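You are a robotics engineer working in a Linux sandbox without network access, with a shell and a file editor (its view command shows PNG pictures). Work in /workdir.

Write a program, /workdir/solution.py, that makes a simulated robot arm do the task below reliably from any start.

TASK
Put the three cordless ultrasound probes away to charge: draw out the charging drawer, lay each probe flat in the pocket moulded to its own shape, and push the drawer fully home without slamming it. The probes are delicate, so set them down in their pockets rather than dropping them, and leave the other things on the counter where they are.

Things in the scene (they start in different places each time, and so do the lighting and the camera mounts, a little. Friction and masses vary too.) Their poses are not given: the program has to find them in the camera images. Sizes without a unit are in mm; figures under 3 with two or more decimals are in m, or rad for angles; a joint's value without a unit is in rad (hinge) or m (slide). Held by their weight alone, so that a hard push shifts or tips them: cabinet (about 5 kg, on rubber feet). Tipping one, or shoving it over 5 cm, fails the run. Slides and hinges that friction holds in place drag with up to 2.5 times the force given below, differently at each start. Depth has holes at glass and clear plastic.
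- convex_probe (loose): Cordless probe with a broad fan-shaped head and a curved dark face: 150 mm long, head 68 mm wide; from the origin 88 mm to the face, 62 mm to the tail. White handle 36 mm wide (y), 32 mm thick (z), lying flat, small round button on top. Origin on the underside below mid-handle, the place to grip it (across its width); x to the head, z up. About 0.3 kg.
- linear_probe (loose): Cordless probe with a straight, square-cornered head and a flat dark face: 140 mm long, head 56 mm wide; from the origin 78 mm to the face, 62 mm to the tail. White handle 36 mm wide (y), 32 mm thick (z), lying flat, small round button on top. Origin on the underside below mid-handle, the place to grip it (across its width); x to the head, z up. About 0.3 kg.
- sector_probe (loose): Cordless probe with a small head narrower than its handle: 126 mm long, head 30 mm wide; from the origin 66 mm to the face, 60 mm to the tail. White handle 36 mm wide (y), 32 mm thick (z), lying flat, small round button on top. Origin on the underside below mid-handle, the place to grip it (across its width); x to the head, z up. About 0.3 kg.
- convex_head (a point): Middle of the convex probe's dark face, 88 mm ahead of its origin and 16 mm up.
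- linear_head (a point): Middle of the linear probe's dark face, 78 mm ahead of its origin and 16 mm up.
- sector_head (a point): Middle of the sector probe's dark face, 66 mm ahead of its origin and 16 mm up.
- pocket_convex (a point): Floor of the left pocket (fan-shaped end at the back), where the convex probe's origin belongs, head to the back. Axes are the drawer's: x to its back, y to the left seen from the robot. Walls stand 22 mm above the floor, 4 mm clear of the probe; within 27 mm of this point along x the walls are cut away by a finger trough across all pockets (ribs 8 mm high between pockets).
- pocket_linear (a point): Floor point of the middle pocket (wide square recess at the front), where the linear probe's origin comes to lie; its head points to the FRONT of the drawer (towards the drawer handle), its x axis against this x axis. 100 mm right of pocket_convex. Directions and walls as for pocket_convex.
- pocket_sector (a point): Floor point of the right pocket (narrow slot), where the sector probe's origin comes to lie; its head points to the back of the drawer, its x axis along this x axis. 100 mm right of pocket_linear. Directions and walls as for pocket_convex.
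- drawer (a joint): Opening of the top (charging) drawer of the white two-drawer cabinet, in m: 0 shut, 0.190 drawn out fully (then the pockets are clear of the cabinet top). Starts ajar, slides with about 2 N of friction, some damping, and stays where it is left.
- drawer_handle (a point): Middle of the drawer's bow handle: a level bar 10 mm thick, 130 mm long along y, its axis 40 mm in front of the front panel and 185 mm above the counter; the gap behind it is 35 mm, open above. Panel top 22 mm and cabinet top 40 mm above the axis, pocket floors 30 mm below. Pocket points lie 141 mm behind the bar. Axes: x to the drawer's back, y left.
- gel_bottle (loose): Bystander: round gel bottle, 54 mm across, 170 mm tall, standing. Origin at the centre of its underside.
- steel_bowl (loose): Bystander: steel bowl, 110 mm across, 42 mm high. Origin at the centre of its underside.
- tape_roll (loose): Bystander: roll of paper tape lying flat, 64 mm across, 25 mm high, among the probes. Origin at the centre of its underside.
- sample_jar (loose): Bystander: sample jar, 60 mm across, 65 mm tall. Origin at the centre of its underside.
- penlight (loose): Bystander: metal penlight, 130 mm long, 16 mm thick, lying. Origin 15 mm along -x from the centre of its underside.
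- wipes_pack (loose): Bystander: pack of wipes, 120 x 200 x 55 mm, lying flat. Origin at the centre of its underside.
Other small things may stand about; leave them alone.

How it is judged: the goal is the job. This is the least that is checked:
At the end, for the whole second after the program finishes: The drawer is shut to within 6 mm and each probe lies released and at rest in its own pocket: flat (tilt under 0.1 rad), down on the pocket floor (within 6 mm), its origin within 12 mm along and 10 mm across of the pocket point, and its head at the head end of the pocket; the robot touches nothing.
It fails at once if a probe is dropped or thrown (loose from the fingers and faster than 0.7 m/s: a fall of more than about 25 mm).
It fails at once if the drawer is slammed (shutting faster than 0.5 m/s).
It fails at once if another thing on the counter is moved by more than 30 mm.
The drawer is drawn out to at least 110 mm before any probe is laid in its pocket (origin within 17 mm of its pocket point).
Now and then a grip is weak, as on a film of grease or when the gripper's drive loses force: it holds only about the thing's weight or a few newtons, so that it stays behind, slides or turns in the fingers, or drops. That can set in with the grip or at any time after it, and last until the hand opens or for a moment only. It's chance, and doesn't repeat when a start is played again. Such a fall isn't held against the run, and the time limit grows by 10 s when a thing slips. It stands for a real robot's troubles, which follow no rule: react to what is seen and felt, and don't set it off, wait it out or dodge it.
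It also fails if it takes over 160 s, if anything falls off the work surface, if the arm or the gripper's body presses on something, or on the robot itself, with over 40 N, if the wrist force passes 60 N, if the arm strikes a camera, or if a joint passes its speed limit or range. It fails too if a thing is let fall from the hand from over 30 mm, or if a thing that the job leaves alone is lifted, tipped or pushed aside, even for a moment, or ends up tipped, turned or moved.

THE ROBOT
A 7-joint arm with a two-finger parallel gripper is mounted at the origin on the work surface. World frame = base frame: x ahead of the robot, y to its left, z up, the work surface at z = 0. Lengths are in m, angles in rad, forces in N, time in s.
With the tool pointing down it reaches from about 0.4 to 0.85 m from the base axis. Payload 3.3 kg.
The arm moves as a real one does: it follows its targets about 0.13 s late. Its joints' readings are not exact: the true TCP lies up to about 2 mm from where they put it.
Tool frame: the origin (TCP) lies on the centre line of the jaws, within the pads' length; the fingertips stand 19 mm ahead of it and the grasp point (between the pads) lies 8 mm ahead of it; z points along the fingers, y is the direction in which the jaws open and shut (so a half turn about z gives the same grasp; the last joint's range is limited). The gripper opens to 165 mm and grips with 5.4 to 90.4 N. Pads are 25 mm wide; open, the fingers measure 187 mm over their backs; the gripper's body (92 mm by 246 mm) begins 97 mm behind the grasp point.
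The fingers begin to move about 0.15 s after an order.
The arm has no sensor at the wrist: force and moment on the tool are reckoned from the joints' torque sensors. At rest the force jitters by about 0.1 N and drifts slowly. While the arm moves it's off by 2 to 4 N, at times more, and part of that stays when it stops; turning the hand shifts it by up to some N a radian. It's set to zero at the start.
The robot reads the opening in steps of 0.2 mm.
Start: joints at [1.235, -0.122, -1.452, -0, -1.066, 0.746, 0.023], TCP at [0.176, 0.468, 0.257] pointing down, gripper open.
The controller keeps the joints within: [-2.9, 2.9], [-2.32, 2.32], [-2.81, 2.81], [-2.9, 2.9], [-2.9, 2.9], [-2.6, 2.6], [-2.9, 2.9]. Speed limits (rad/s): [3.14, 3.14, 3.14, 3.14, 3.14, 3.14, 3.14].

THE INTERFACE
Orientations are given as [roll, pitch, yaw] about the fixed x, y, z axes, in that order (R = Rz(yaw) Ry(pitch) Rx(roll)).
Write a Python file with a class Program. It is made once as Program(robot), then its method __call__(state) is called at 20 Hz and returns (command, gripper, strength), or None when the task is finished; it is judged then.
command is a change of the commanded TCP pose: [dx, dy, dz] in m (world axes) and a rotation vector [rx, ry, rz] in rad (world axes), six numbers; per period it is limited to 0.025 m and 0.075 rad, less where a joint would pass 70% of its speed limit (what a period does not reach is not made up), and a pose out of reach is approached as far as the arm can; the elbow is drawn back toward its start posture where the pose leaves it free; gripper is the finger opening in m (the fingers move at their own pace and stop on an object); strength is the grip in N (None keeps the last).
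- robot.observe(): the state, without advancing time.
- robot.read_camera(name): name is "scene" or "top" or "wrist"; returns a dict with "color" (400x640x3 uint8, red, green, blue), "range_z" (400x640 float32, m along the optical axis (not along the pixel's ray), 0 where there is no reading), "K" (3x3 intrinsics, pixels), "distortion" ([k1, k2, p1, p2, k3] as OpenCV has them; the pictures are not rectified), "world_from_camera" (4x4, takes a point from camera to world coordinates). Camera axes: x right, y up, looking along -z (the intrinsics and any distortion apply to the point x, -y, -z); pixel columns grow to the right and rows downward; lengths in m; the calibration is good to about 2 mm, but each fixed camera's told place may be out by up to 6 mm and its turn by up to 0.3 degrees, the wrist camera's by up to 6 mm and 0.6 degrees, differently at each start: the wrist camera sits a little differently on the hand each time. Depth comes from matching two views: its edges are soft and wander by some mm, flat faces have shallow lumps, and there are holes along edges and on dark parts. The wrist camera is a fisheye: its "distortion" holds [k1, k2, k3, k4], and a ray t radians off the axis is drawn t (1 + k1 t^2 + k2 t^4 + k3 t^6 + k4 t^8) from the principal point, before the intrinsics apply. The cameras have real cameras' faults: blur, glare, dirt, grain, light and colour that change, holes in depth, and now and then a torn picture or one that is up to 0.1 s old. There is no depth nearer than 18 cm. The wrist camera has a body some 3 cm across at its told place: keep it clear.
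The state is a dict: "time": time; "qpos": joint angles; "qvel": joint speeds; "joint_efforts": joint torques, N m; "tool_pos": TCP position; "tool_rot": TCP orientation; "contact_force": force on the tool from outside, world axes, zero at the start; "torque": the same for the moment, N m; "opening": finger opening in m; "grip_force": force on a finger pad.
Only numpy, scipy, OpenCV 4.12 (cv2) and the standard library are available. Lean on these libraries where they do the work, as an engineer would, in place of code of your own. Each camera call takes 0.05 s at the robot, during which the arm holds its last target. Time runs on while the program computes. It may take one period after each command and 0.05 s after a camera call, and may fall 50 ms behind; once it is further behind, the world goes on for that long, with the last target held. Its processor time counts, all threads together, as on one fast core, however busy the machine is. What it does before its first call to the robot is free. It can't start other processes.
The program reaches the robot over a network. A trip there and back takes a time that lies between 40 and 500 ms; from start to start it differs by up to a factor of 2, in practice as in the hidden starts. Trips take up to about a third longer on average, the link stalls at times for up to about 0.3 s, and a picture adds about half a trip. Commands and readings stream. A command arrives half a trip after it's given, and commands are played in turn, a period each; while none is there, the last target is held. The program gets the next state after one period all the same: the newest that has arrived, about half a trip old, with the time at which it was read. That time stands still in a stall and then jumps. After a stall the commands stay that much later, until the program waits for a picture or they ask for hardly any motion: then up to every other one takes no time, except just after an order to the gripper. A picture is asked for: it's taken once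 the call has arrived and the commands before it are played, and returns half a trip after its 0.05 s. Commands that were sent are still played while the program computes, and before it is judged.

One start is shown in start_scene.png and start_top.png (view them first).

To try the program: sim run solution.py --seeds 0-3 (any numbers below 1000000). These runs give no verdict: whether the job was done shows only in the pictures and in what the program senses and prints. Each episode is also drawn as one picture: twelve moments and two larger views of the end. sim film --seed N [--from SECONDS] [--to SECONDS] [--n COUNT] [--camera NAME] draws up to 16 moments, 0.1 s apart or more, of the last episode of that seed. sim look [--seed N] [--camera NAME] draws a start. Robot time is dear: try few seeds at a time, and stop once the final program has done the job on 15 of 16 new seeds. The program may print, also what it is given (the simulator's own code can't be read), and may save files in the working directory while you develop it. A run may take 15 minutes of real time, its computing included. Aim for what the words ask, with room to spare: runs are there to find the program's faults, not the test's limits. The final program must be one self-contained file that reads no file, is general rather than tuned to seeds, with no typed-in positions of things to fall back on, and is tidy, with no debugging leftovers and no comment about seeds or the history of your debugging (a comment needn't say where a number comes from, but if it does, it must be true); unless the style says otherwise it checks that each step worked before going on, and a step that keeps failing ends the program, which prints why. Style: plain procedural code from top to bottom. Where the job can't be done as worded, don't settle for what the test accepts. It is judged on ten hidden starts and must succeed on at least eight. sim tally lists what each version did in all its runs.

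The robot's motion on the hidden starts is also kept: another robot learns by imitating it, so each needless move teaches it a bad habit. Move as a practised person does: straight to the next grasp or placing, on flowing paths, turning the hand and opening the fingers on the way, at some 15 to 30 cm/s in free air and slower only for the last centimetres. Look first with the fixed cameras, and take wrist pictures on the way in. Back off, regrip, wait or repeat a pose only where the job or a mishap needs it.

View /workdir/start_scene.png

View /workdir/start_top.png

```bash
cd /workdir; ls -la; sim --help; sim run --help; sim film --help; sim look --help; nproc; python3 -c "import cv2, scipy, numpy; print(cv2.__version__, scipy.__version__, numpy.__version__)"; python3 -c "import matplotlib"
```

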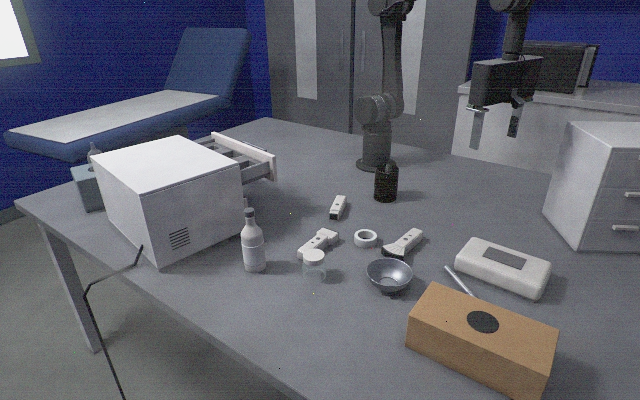

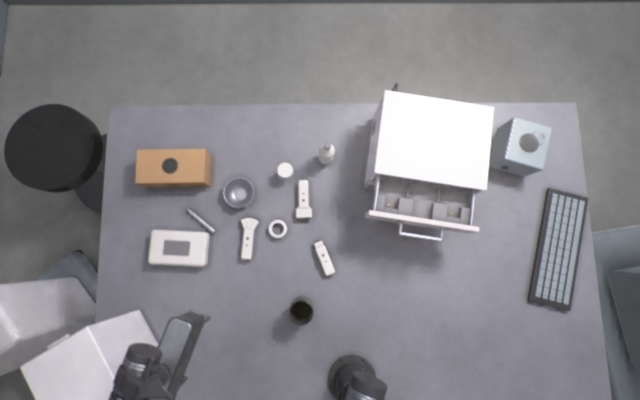

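```text
total 736
drwxr-xr-x  3 agent agent   4096 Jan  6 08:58 .
drwxr-xr-x 23 root  root    4096 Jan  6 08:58 ..
drwxr-xr-x  2 agent agent   4096 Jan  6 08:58 pics
-rw-r--r--  1 agent agent 492741 Jan  1  1970 start_scene.png
-rw-r--r--  1 agent agent 245197 Jan  1  1970 start_top.png
usage: sim [-h] {run,look,film,tally} ...

positional arguments:
  {run,look,film,tally}

options:
  -h, --help            show this help message and exit
usage: sim run [-h] [--seeds SEEDS] [--film] program

positional arguments:
  program

options:
  -h, --help     show this help message and exit
  --seeds SEEDS
  --film
usage: sim film [-h] [--seed SEED] [--from START] [--to STOP] [--n N]
                [--camera CAMERA]

options:
  -h, --help       show this help message and exit
  --seed SEED
  --from START
  --to STOP
  --n N
  --camera CAMERA
usage: sim look [-h] [--seed SEED] [--camera CAMERA]

options:
  -h, --help       show this help message and exit
  --seed SEED
  --camera CAMERA
4
4.12.0 1.16.1 2.3.5
Traceback (most recent call last):
  File "<string>", line 1, in <module>
    import matplotlib
ModuleNotFoundError: No module named 'matplotlib'
```

```bash
cd /workdir; mkdir -p data dev; cat > dev/grab.py <<'E'
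import numpy as np, pickle, time, os
class Program:
    def __init__(s, robot):
        s.r=robot; s.n=0
    def __call__(s, st):
        d={'st':st}
        for c in ['top','scene','wrist','top']:
            t=s.r.observe()['time']
            d[c if c not in d else c+'2']=s.r.read_camera(c)
            print(c,t,s.r.observe()['time'])
        k=0
        while os.path.exists(f'/workdir/data/g{k}.pkl'): k+=1
        pickle.dump(d,open(f'/workdir/data/g{k}.pkl','wb'))
        print(k,st)
        return None
E
time sim run dev/grab.py --seeds 0-3; ls data pics; sim tally
```

```text
seed 0: ran (4.76 s)
  peaks (forces smoothed over 0.04 s; joint_speed as a share of its limit): {'wrist_N': 0.02, 'joint_speed': 0.0}
  printed:
    top 0.0 0.575
    scene 0.575 1.5167
    wrist 1.5167 2.2833
    top 2.2833 3.15
    3 {'time': 0.0, 'qpos': array([ 1.23498681, -0.12012708, -1.45200276,  0.0017784 , -1.06712475,
            0.74379266,  0.02328558]), 'qvel': array([ 3.19032305e-04, -2.90500900e-04, -5.72918892e-04,  5.71767050e-05,
            1.06773541e-03,  2.19337091e-03,  1.28217678e-04]), 'joint_efforts': array([ 1.73226394e+00, -2.24754972e+01,  3.08635296e+01, -1.16198638e+00,
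            2.50373825e+00,  9.17546402e-02,  1.36014701e-02]), 'tool_pos': array([0.17498789, 0.46863572, 0.25622137]), 'tool_rot': array([ 3.13989318e+00, -1.23997961e-03, -1.92946847e+00]), 'contact_force': array([0., 0., 0.]), 'torque': array([-0.00252992, -0.00163645, -0.00380541]), 'grip_force': 0.0, 'opening': 0.16528299999999999}
seed 1: ran (3.73 s)
  peaks (forces smoothed over 0.04 s; joint_speed as a share of its limit): {'wrist_N': 0.02, 'joint_speed': 0.0}
  printed:
    top 0.0 0.4333
    scene 0.4333 0.95
    wrist 0.95 1.5
    top 1.5 2.2583
    1 {'time': 0.0, 'qpos': array([ 1.23501585, -0.12010046, -1.45204327,  0.00174949, -1.06711655,
            0.74386948,  0.02322818]), 'qvel': array([4.56456913e-04, 5.85083990e-05, 1.22005202e-03, 8.70173943e-04,
           1.18570162e-03, 1.48002991e-03, 3.97457533e-04]), 'joint_efforts': array([ 1.73424550e+00, -2.24607525e+01,  3.08706179e+01, -1.14443448e+00,
            2.51687263e+00,  9.74176342e-02,  1.33706079e-02]), 'tool_pos': array([0.1749747 , 0.46860115, 0.25618737]), 'tool_rot': array([ 3.13992431e+00, -1.37494699e-03, -1.92938878e+00]), 'contact_force': array([0., 0., 0.]), 'torque': array([ 0.00375521, -0.00859176,  0.00254196]), 'grip_force': 0.0, 'opening': 0.16528299999999999}
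seed 2: ran (4.72 s)
  peaks (forces smoothed over 0.04 s; joint_speed as a share of its limit): {'wrist_N': 0.02, 'joint_speed': 0.0}
  printed:
    top 0.0 0.5417
    scene 0.5417 1.425
    wrist 1.425 2.2417
    top 2.2417 3.1583
    2 {'time': 0.0, 'qpos': array([ 1.23505495, -0.12009946, -1.45202459,  0.0017757 , -1.06714815,
            0.74389278,  0.02324753]), 'qvel': array([ 0.00184463,  0.00043347,  0.00076857, -0.00062795,  0.00106969,
            0.00100051,  0.00010696]), 'joint_efforts': array([ 1.73199794e+00, -2.24742865e+01,  3.08485808e+01, -1.16214721e+00,
            2.50777771e+00,  9.27553413e-02, -2.34724345e-03]), 'tool_pos': array([0.17493957, 0.46859679, 0.25619364]), 'tool_rot': array([ 3.13989976e+00, -1.41276493e-03, -1.92936272e+00]), 'contact_force': array([0., 0., 0.]), 'torque': array([ 0.00094574,  0.00493398, -0.00268723]), 'grip_force': 0.0, 'opening': 0.16528299999999999}
seed 3: ran (3.92 s)
  peaks (forces smoothed over 0.04 s; joint_speed as a share of its limit): {'wrist_N': 0.02, 'joint_speed': 0.0}
  printed:
    top 0.0 0.4667
    scene 0.4667 1.05
    wrist 1.05 1.7833
    top 1.7833 2.425
    0 {'time': 0.0, 'qpos': array([ 1.23502678, -0.12010469, -1.4520536 ,  0.00177239, -1.06707746,
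            0.74385418,  0.02325669]), 'qvel': array([ 1.35408479e-03,  6.18941986e-04,  1.99267272e-05, -4.09138722e-04,
            6.14388079e-04,  1.94880103e-04, -1.55948657e-05]), 'joint_efforts': array([ 1.74696764e+00, -2.24679900e+01,  3.08562789e+01, -1.17561284e+00,
            2.50739438e+00,  1.01313529e-01,  1.64478877e-02]), 'tool_pos': array([0.17496603, 0.46862523, 0.25618699]), 'tool_rot': array([ 3.13990098e+00, -1.32721890e-03, -1.92940102e+00]), 'contact_force': array([0., 0., 0.]), 'torque': array([-0.00249926, -0.00347442, -0.00531299]), 'grip_force': 0.0, 'opening': 0.16528299999999999}
4 run
data:
g0.pkl
g1.pkl
g2.pkl
g3.pkl

pics:
version 1, dev/grab.py: 4 runs, on seeds 0-3; peak wrist force 0 N, highest fall 0 mm, largest shift of a thing to be left alone 0 mm
The program as it stands hasn't run.

real	0m7.459s
user	0m0.022s
sys	0m0.009s
```

```bash
cd /workdir; cat > dev/v.py <<'E'
import numpy as np, pickle, cv2
np.set_printoptions(precision=4,suppress=True)
from scipy.spatial.transform import Rotation as R
rows=[]
for k in range(4):
    d=pickle.load(open(f'data/g{k}.pkl','rb'))
    for c in ['top','scene','wrist']:
        if k<2: print(c,d[c]['K'],d[c]['distortion'],d[c]['world_from_camera'],d[c].keys(),sep='\n')
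    T=np.eye(4);T[:3,:3]=R.from_euler('xyz',d['st']['tool_rot']).as_matrix();T[:3,3]=d['st']['tool_pos']
    print(np.linalg.inv(T)@d['wrist']['world_from_camera'])
    rows.append(np.hstack([d[c]['color'][...,::-1] for c in ['top','scene','wrist']]))
cv2.imwrite('pics/a.png',np.vstack(rows))
E
python3 dev/v.py
```

View /workdir/pics/a.png

```text
top
[[358.8583   0.     315.125 ]
 [  0.     358.8    203.75  ]
 [  0.       0.       1.    ]]
[-0.0498  0.0519 -0.0003  0.0008 -0.0152]
[[ 0.0233  0.9946 -0.1009  0.4461]
 [-0.9997  0.0224 -0.0101  0.1267]
 [-0.0078  0.1011  0.9948  1.2879]
 [ 0.      0.      0.      1.    ]]
dict_keys(['color', 'range_z', 'K', 'distortion', 'world_from_camera'])
scene
[[386.4222   0.     321.1   ]
 [  0.     386.5611 199.5778]
 [  0.       0.       1.    ]]
[ 0.0087 -0.0566 -0.0003  0.0001  0.0376]
[[-0.594  -0.3956  0.7005  1.3388]
 [ 0.8044 -0.2841  0.5217  0.6771]
 [-0.0074  0.8734  0.4869  0.6386]
 [ 0.      0.      0.      1.    ]]
dict_keys(['color', 'range_z', 'K', 'distortion', 'world_from_camera'])
wrist
[[172.9667   0.     319.5   ]
 [  0.     172.9667 199.5   ]
 [  0.       0.       1.    ]]
[ 0.1158 -0.0274  0.      0.    ]
[[ 0.9363  0.3422  0.0785  0.2222]
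 [-0.3511  0.9142  0.2026  0.5278]
 [-0.0025 -0.2173  0.9761  0.4458]
 [ 0.      0.      0.      1.    ]]
dict_keys(['color', 'range_z', 'K', 'distortion', 'world_from_camera'])
[[ 0.0001 -0.9764 -0.216  -0.0717]
 [-1.      0.0001 -0.0008 -0.0231]
 [ 0.0008  0.216  -0.9764 -0.1897]
 [ 0.      0.      0.      1.    ]]
top
[[358.8583   0.     315.125 ]
 [  0.     358.8    203.75  ]
 [  0.       0.       1.    ]]
[-0.0498  0.0519 -0.0003  0.0008 -0.0152]
[[-0.02    0.9906 -0.1356  0.4217]
 [-0.9998 -0.0203 -0.0007  0.1265]
 [-0.0035  0.1356  0.9908  1.2816]
 [ 0.      0.      0.      1.    ]]
dict_keys(['color', 'range_z', 'K', 'distortion', 'world_from_camera'])
scene
[[386.4222   0.     321.1   ]
 [  0.     386.5611 199.5778]
 [  0.       0.       1.    ]]
[ 0.0087 -0.0566 -0.0003  0.0001  0.0376]
[[-0.578  -0.3861  0.7189  1.3231]
 [ 0.816  -0.2815  0.5048  0.665 ]
 [ 0.0075  0.8784  0.4778  0.6132]
 [ 0.      0.      0.      1.    ]]
dict_keys(['color', 'range_z', 'K', 'distortion', 'world_from_camera'])
wrist
[[172.9667   0.     319.5   ]
 [  0.     172.9667 199.5   ]
 [  0.       0.       1.    ]]
[ 0.1158 -0.0274  0.      0.    ]
[[ 0.9363  0.3422  0.0785  0.2222]
 [-0.3511  0.9142  0.2026  0.5278]
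 [-0.0025 -0.2173  0.9761  0.4458]
 [ 0.      0.      0.      1.    ]]
dict_keys(['color', 'range_z', 'K', 'distortion', 'world_from_camera'])
[[ 0.0001 -0.9764 -0.2159 -0.0717]
 [-1.      0.0001 -0.0008 -0.0231]
 [ 0.0008  0.2159 -0.9764 -0.1897]
 [ 0.      0.      0.      1.    ]]
[[ 0.0001 -0.9764 -0.2159 -0.0718]
 [-1.      0.     -0.0008 -0.0232]
 [ 0.0008  0.2159 -0.9764 -0.1897]
 [ 0.      0.      0.      1.    ]]
[[ 0.     -0.9764 -0.2161 -0.0717]
 [-1.      0.0001 -0.0008 -0.0231]
 [ 0.0008  0.2161 -0.9764 -0.1897]
 [ 0.      0.      0.      1.    ]]
```

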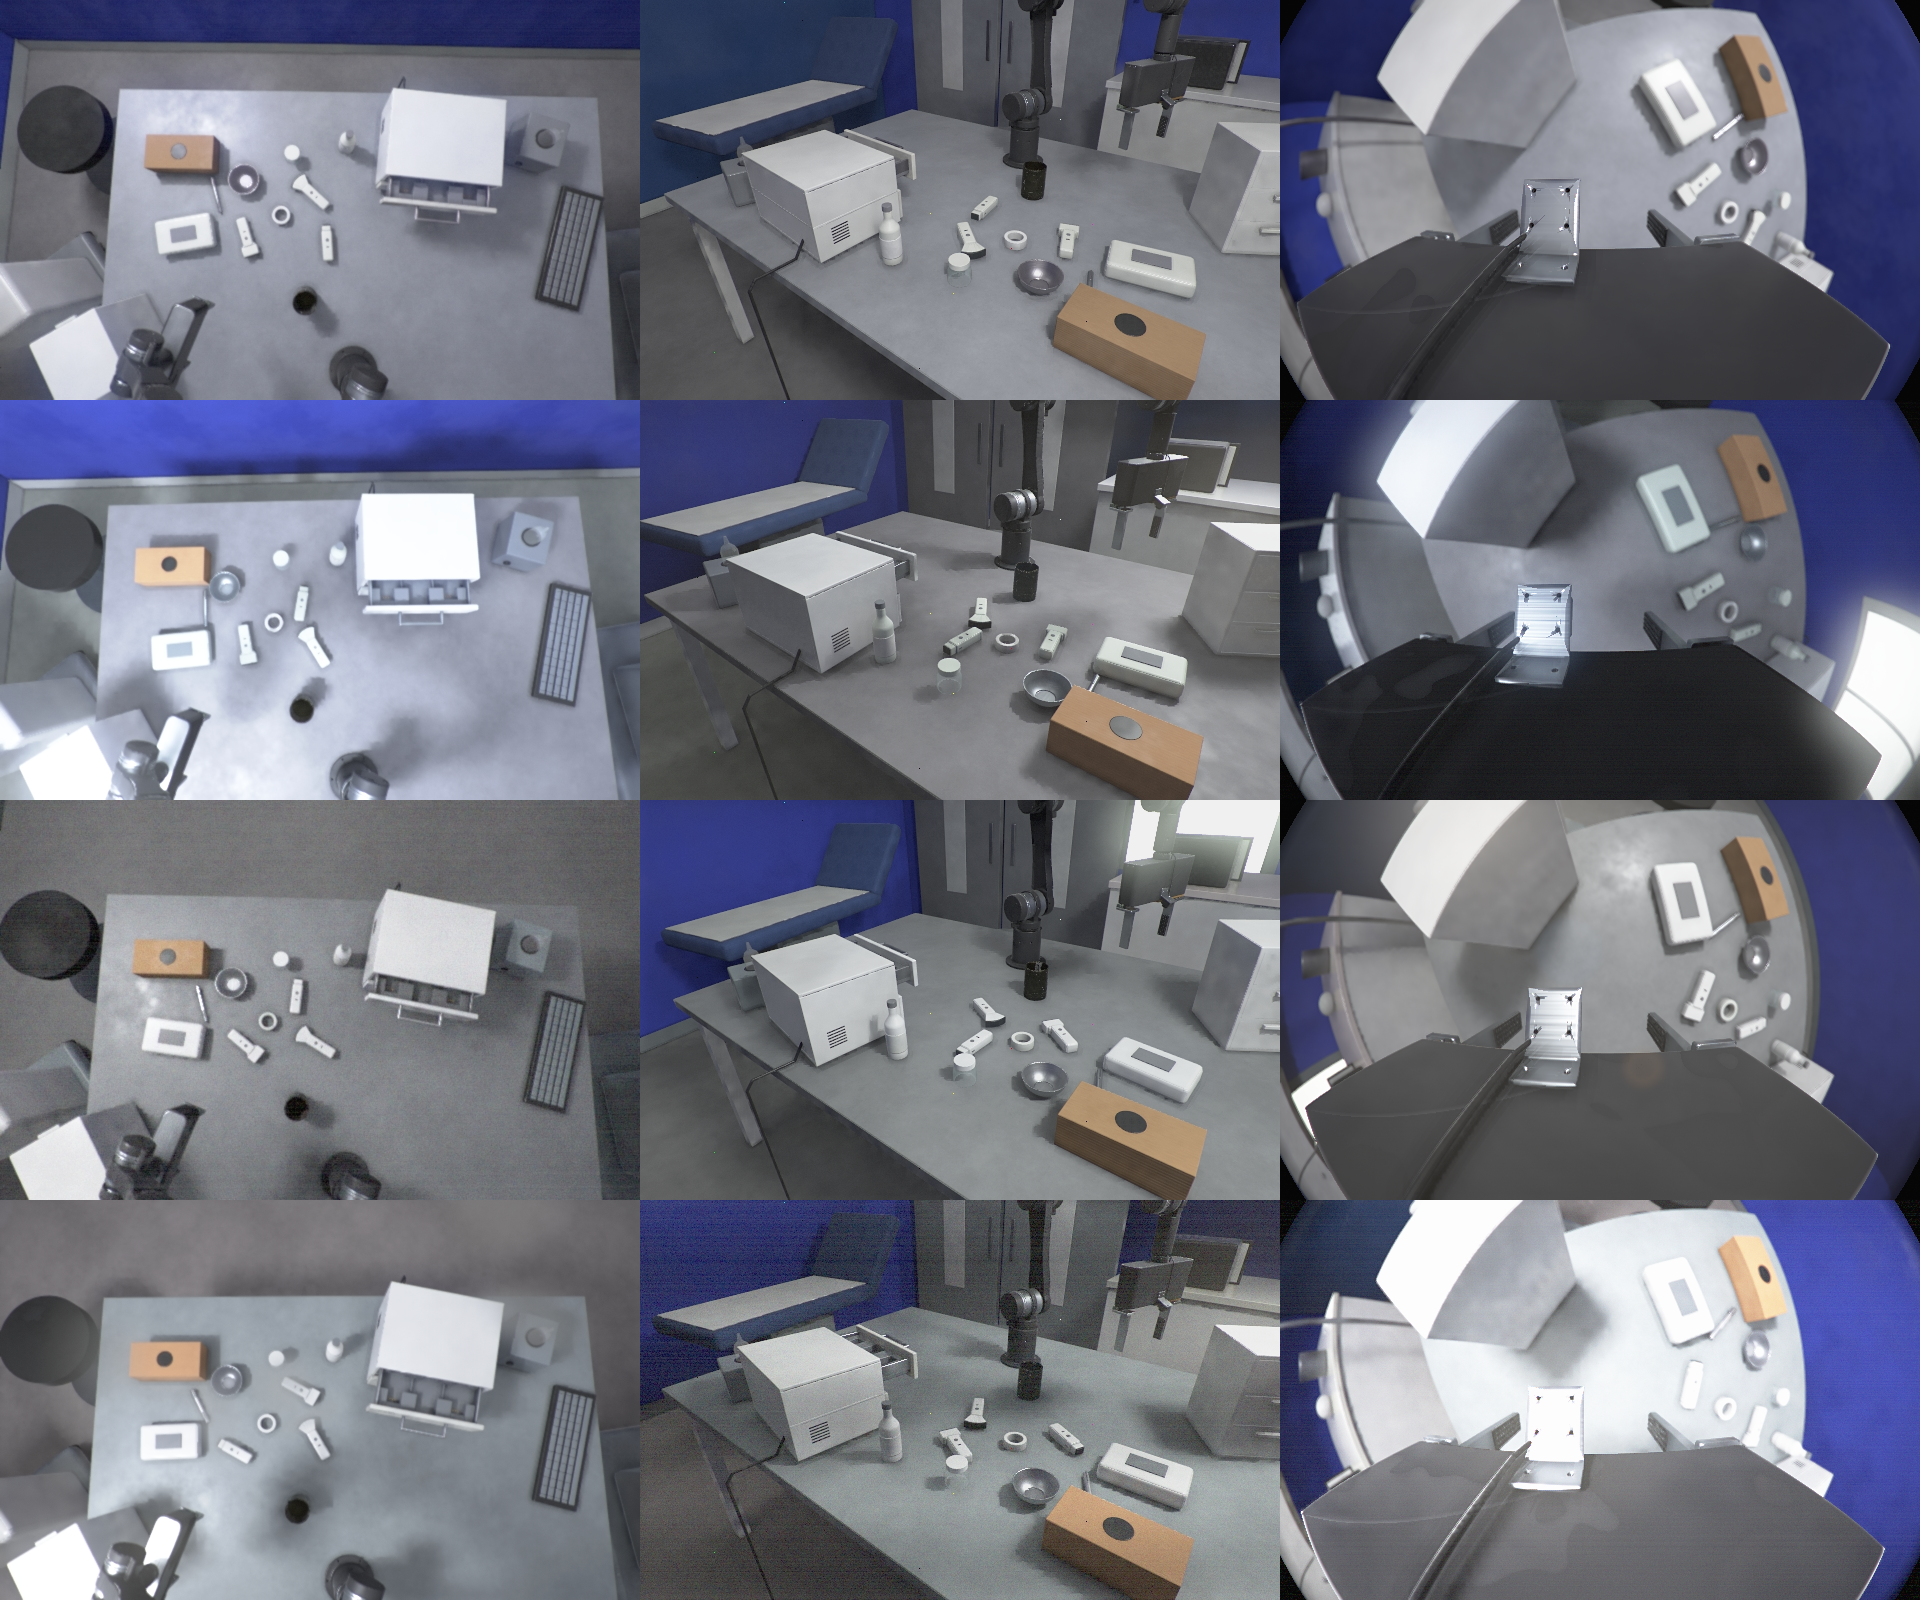

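```bash
cd /workdir; cat > dev/lib.py <<'E'
import numpy as np, pickle, cv2
from scipy.spatial.transform import Rotation as R
np.set_printoptions(precision=4,suppress=True,linewidth=160)
def rays(p,fish):
    u,v=np.meshgrid(np.arange(640.),np.arange(400.))
    uv=np.stack([u,v],-1).reshape(-1,1,2)
    D=np.array(p['distortion'],float)
    n=(cv2.fisheye.undistortPoints(uv,p['K'],D) if fish else cv2.undistortPoints(uv,p['K'],D)).reshape(400,640,2)
    return np.dstack([n[...,0],-n[...,1],-np.ones((400,640))])
def cloud(p):
    r=rays(p,len(p['distortion'])==4)
    T=p['world_from_camera']
    P=(r*p['range_z'][...,None])@T[:3,:3].T+T[:3,3]
    P[p['range_z']<=0]=np.nan
    return P
def col(z,a,b):
    im=cv2.applyColorMap(np.uint8(np.clip((np.nan_to_num(z)-a)/(b-a),0,1)*255),cv2.COLORMAP_TURBO)
    im[np.isnan(z)]=0
    return im
def proj(p,P):
    T=p['world_from_camera'];c=((P.reshape(-1,3)-T[:3,3])@T[:3,:3])*[1,-1,-1]
    D=np.array(p['distortion'],float)
    f=cv2.fisheye.projectPoints if len(D)==4 else cv2.projectPoints
    return f(c.reshape(-1,1,3),np.zeros(3),np.zeros(3),p['K'],D)[0].reshape(P.shape[:-1]+(2,))
E
cat > dev/v.py <<'E'
from lib import *
rows=[]
for k in [0,3]:
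    d=pickle.load(open(f'data/g{k}.pkl','rb'))
    P=cloud(d['top'])
    s=np.s_[70:290,190:520]
    f=lambda im:cv2.resize(im[s],None,fx=3,fy=3,interpolation=cv2.INTER_NEAREST)
    rows.append(np.hstack([f(d['top']['color'][...,::-1]),f(np.where(P[...,2:]>0.1,col(P[...,2],0.12,0.24),col(P[...,2],-0.015,0.05)))]))
    rows.append(np.hstack([col(cloud(d['scene'])[...,2],-.02,.1),col(cloud(d['wrist'])[...,2],-.02,.1),np.zeros((400,700,3),np.uint8)]))
cv2.imwrite('pics/a.png',np.vstack(rows))
E
python3 dev/v.py
```

View /workdir/pics/a.png

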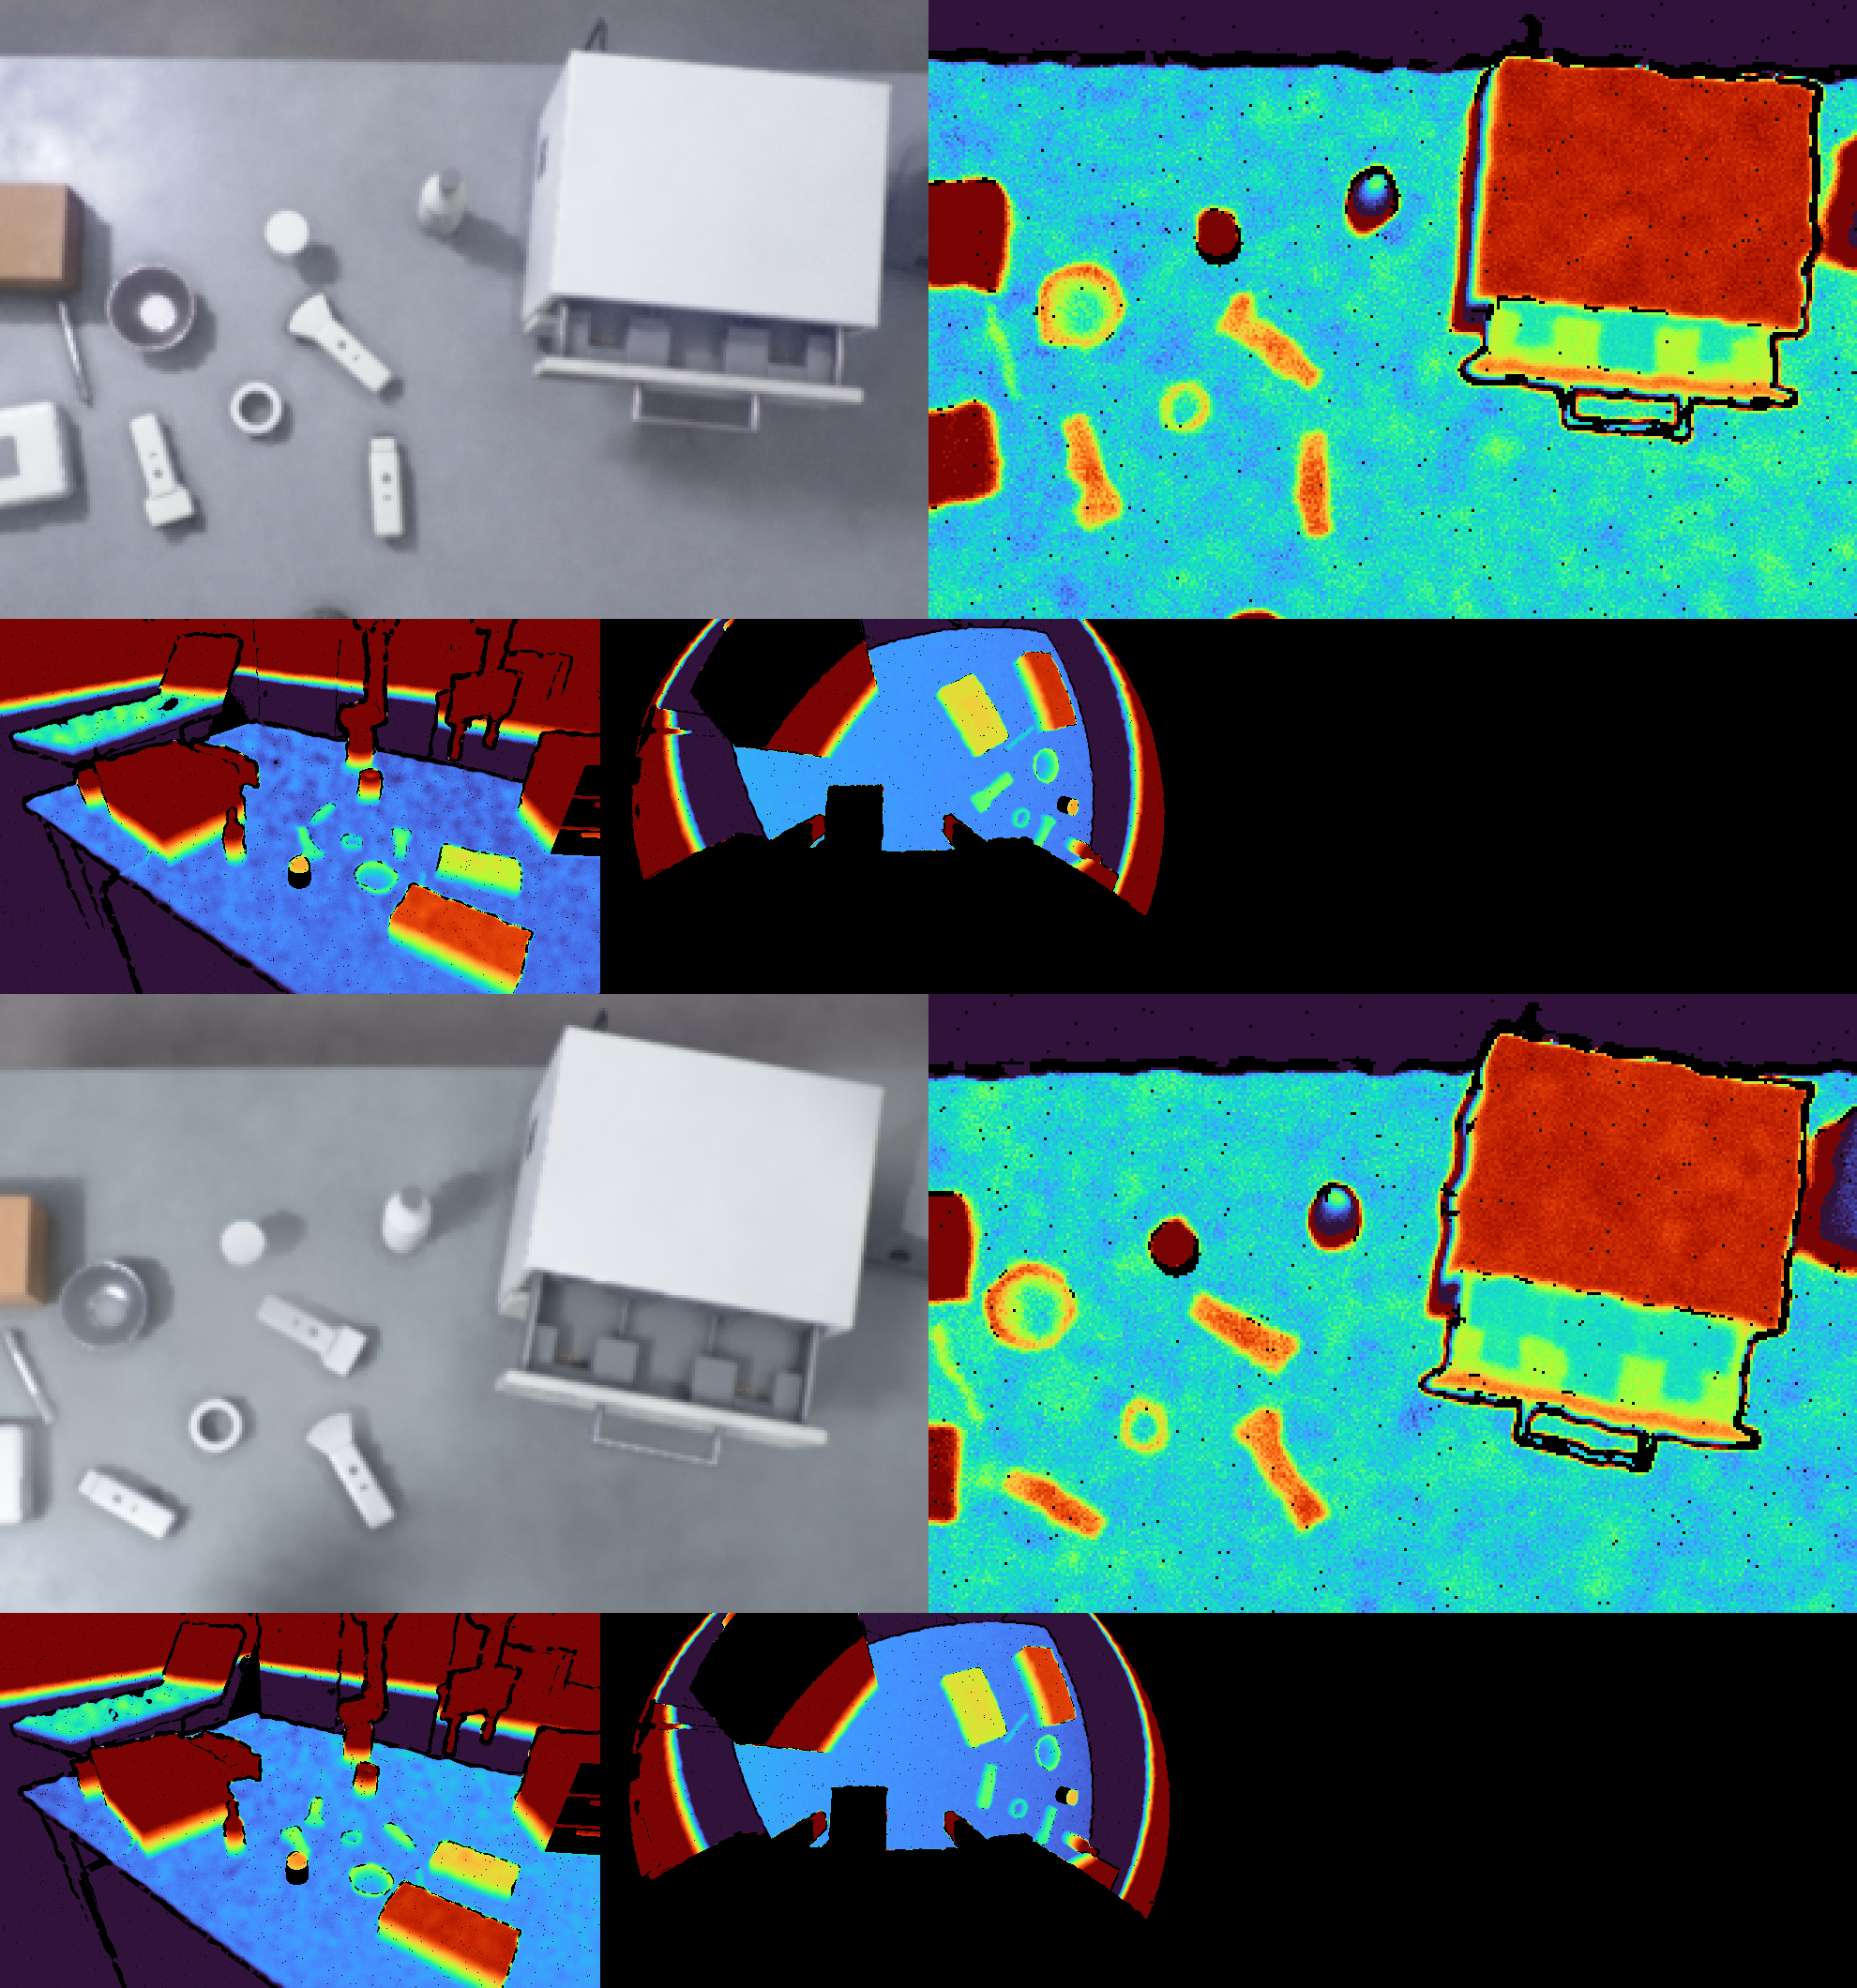

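```bash
cd /workdir; cat >> dev/lib.py <<'E'
def level(p):
    P=cloud(p)[::4,::4].reshape(-1,3); P=P[np.isfinite(P[:,0])]
    for tol in [0.02,0.008,0.005]:
        Q=P[np.abs(P[:,2]-(0 if tol==0.02 else np.c_[P[:,:2],np.ones(len(P))]@c))<tol]
        c=np.linalg.lstsq(np.c_[Q[:,:2],np.ones(len(Q))],Q[:,2],rcond=None)[0]
    T=p['world_from_camera'].copy()
    dz=c@[T[0,3],T[1,3],1]
    T[:3,:3]=R.from_rotvec([-c[1],c[0],0]).as_matrix()@T[:3,:3];T[2,3]-=dz
    q=dict(p);q['world_from_camera']=T
    return q,c,dz
def ortho(p,c,yaw,z,hx,hy,res=0.0005):
    a=np.arange(hx,-hx,-res);b=np.arange(hy,-hy,-res)
    A,B=np.meshgrid(a,b,indexing='ij')
    P=np.dstack([c[0]+A*np.cos(yaw)-B*np.sin(yaw),c[1]+A*np.sin(yaw)+B*np.cos(yaw),np.full_like(A,z)])
    uv=proj(p,P).astype(np.float32)
    return cv2.remap(p['color'][...,::-1].copy(),uv,None,cv2.INTER_CUBIC),cv2.remap(cloud(p)[...,2].astype(np.float32),uv,None,cv2.INTER_NEAREST)
E
cat > dev/v.py <<'E'
from lib import *
for k in range(4):
    d=pickle.load(open(f'data/g{k}.pkl','rb'))
    for c in ['top','top2','scene','wrist']:
        q,cc,dz=level(d[c]); print(c,np.degrees(cc[:2]),dz)
        if c[0]!='t':continue
        P=cloud(q)
        m=(np.abs(P[...,2]-0.225)<0.008).astype(np.uint8)
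        m=cv2.morphologyEx(m,cv2.MORPH_CLOSE,np.ones((3,3)));m=cv2.morphologyEx(m,cv2.MORPH_OPEN,np.ones((5,5)))
        n,l,st,_=cv2.connectedComponentsWithStats(m)
        i=1+np.argmax(st[1:,4]);Q=P[(l==i)&np.isfinite(P[...,2])]
        print('   ',cv2.minAreaRect((Q[:,:2]*1000).astype(np.float32)),np.median(Q[:,2]))
        print('    other',np.nanmedian(P[350:370,60:90,2]))
E
python3 dev/v.py
```

```text
top [-0.0179 -0.1817] 0.004141924230083641
    ((768.18701171875, -254.27061462402344), (351.9874572753906, 265.4242858886719), 85.06413269042969) 0.22468359732925136
    other 0.2999182724340558
top2 [-0.006  -0.1851] 0.004103488058538152
    ((768.759521484375, -252.43406677246094), (349.3171691894531, 266.12017822265625), 85.80561065673828) 0.22480541287734246
    other 0.29957546437601795
scene [ 0.0601 -0.1021] -0.0023948688922378583
wrist [-0.3537  0.1664] 0.003656911883216766
top [-0.079  0.281] 0.0033026580701487436
    ((774.4290771484375, -202.53622436523438), (344.2637023925781, 264.32879638671875), 89.12461853027344) 0.22398211291651327
    other 0.2988220926172761
top2 [-0.0872  0.3064] 0.0031481694178804405
    ((774.0574340820312, -204.3990936279297), (346.5770568847656, 261.0648498535156), 89.353515625) 0.22416388126138553
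    other 0.29866305326408327
scene [-0.0132  0.0396] -0.0038956715705295293
wrist [-0.2199  0.1541] -0.00047723097277837395
top [0.1759 0.023 ] 0.004550628219372095
    ((773.2206420898438, -249.92190551757812), (347.1875305175781, 266.28204345703125), 79.65624237060547) 0.22466515642571894
    other 0.3000863810403461
top2 [0.1733 0.0269] 0.00450803709047933
    ((773.8064575195312, -249.1660614013672), (347.28350830078125, 266.17822265625), 79.82492065429688) 0.22490781532459803
    other 0.3005335794354288
scene [-0.0791  0.1653] -0.006010375814802389
wrist [0.1758 0.1636] 3.887149148919071e-06
top [-0.0416  0.0738] 0.004725571002231827
    ((779.2188720703125, -265.6396484375), (352.4378356933594, 263.5914611816406), 78.4998779296875) 0.2244470541998882
    other 0.2991371461805318
top2 [-0.0129  0.076 ] 0.004629909315730691
    ((779.172119140625, -266.4166259765625), (348.7070007324219, 266.0992736816406), 78.33192443847656) 0.2243564596186406
    other 0.29937271158297346
scene [-0.2707  0.2148] 0.0008420663266866376
wrist [-0.514  0.261] 0.0020908062155576453
```

```bash
cd /workdir; cat > dev/v.py <<'E'
from lib import *
ims=[]
for k,c,y in [(3,(0.779,-0.266),78.4),(1,(0.774,-0.2035),89.2)]:
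    d=pickle.load(open(f'data/g{k}.pkl','rb'))
    q,_,_=level(d['top']);yaw=np.radians(y-90)
    c=np.array(c)-0.08*np.array([np.cos(yaw),np.sin(yaw)])
    a,z=ortho(q,c,yaw,0.207,0.25,0.22)
    ims.append(np.hstack([a,col(z,0.14,0.235)]))
cv2.imwrite('pics/a.png',np.vstack(ims))
E
python3 dev/v.py
```

View /workdir/pics/a.png

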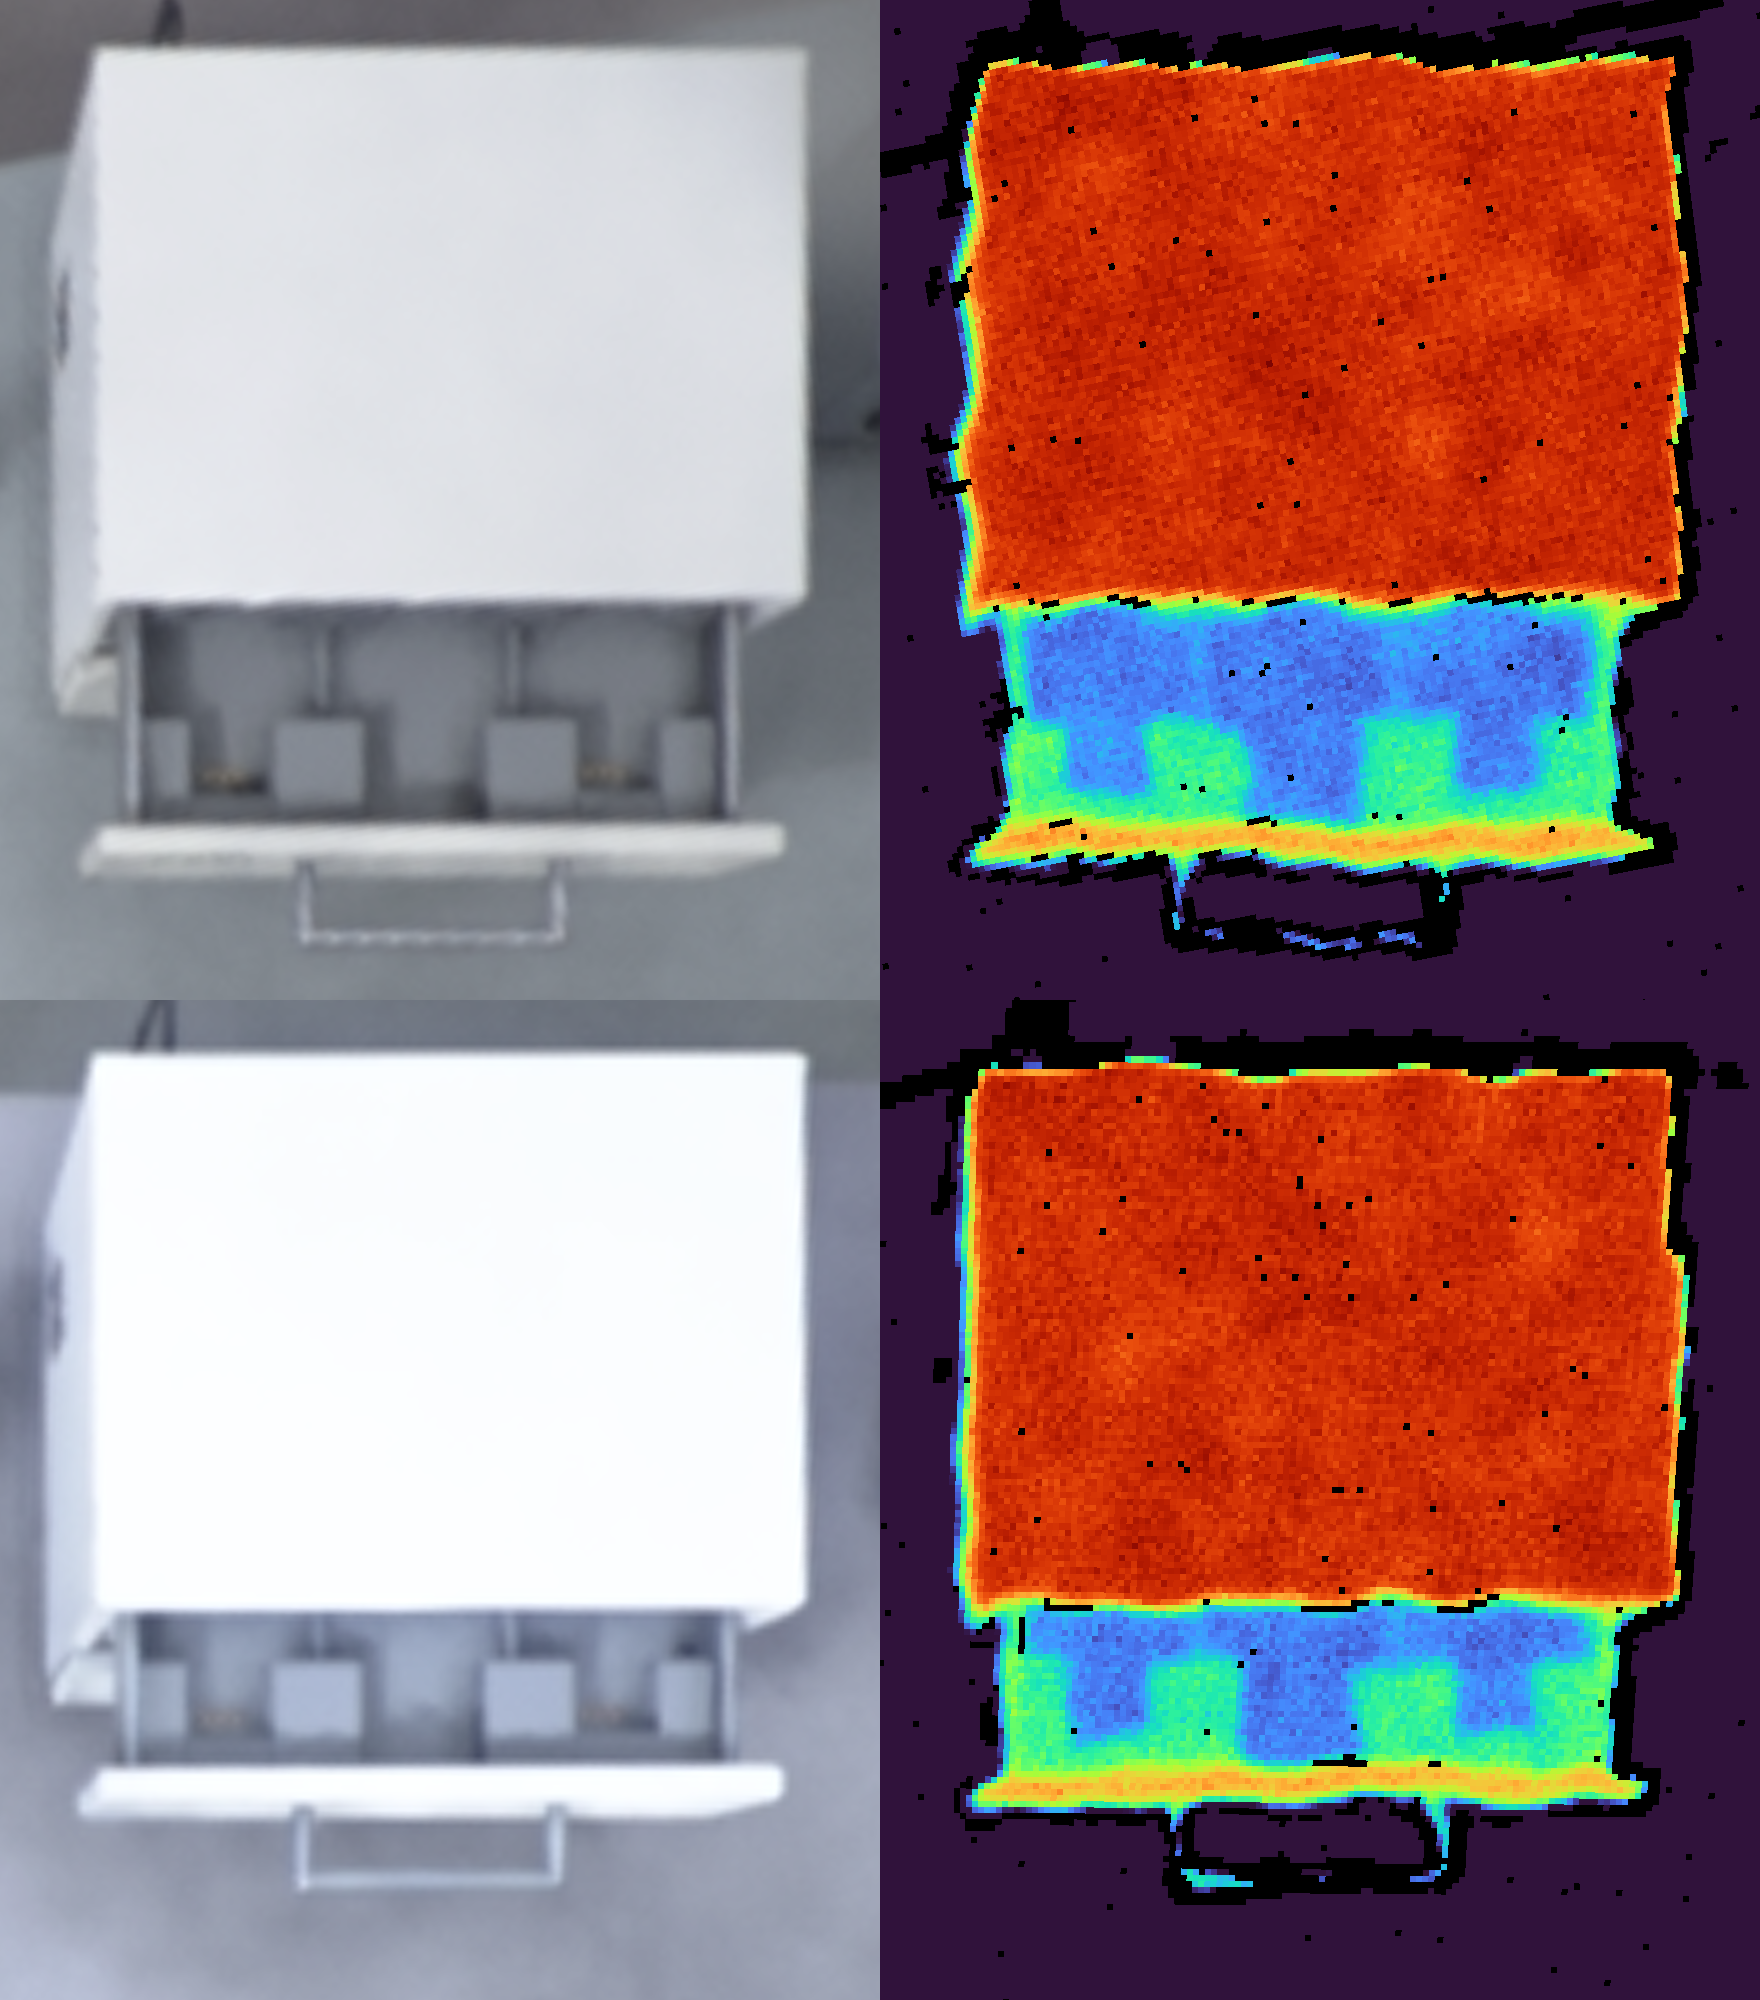

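```bash
cd /workdir; cat > dev/v.py <<'E'
from lib import *
d=pickle.load(open(f'data/g3.pkl','rb'))
q,_,_=level(d['top']);P=cloud(q)
m=((P[...,2]>0.018)&(P[...,2]<0.045)).astype(np.uint8);m=cv2.morphologyEx(m,cv2.MORPH_CLOSE,np.ones((3,3)))
n,l,st,_=cv2.connectedComponentsWithStats(m)
for i in range(1,n):
    if 200<st[i,4]<800:
        Q=P[(l==i)&np.isfinite(P[...,2])];w,v=np.linalg.eigh(np.cov(Q[:,:2].T))
        print(Q.mean(0),np.sqrt(w),np.degrees(np.arctan2(v[1,1],v[0,1])))
E
python3 dev/v.py
```

```text
[0.7177 0.5838 0.0299] [0.0351 0.097 ] 104.68110716874054
[0.6837 0.4311 0.0242] [0.0307 0.0323] 121.21523520338559
[0.6445 0.1553 0.0281] [0.0117 0.0381] 60.11675507529456
[0.4801 0.1133 0.0279] [0.0119 0.0456] -150.15419973299757
[0.474  0.5761 0.0382] [0.0435 0.0698] 97.77678523988827
[0.4383 0.3864 0.0283] [0.0094 0.0353] 60.42657290363874
```

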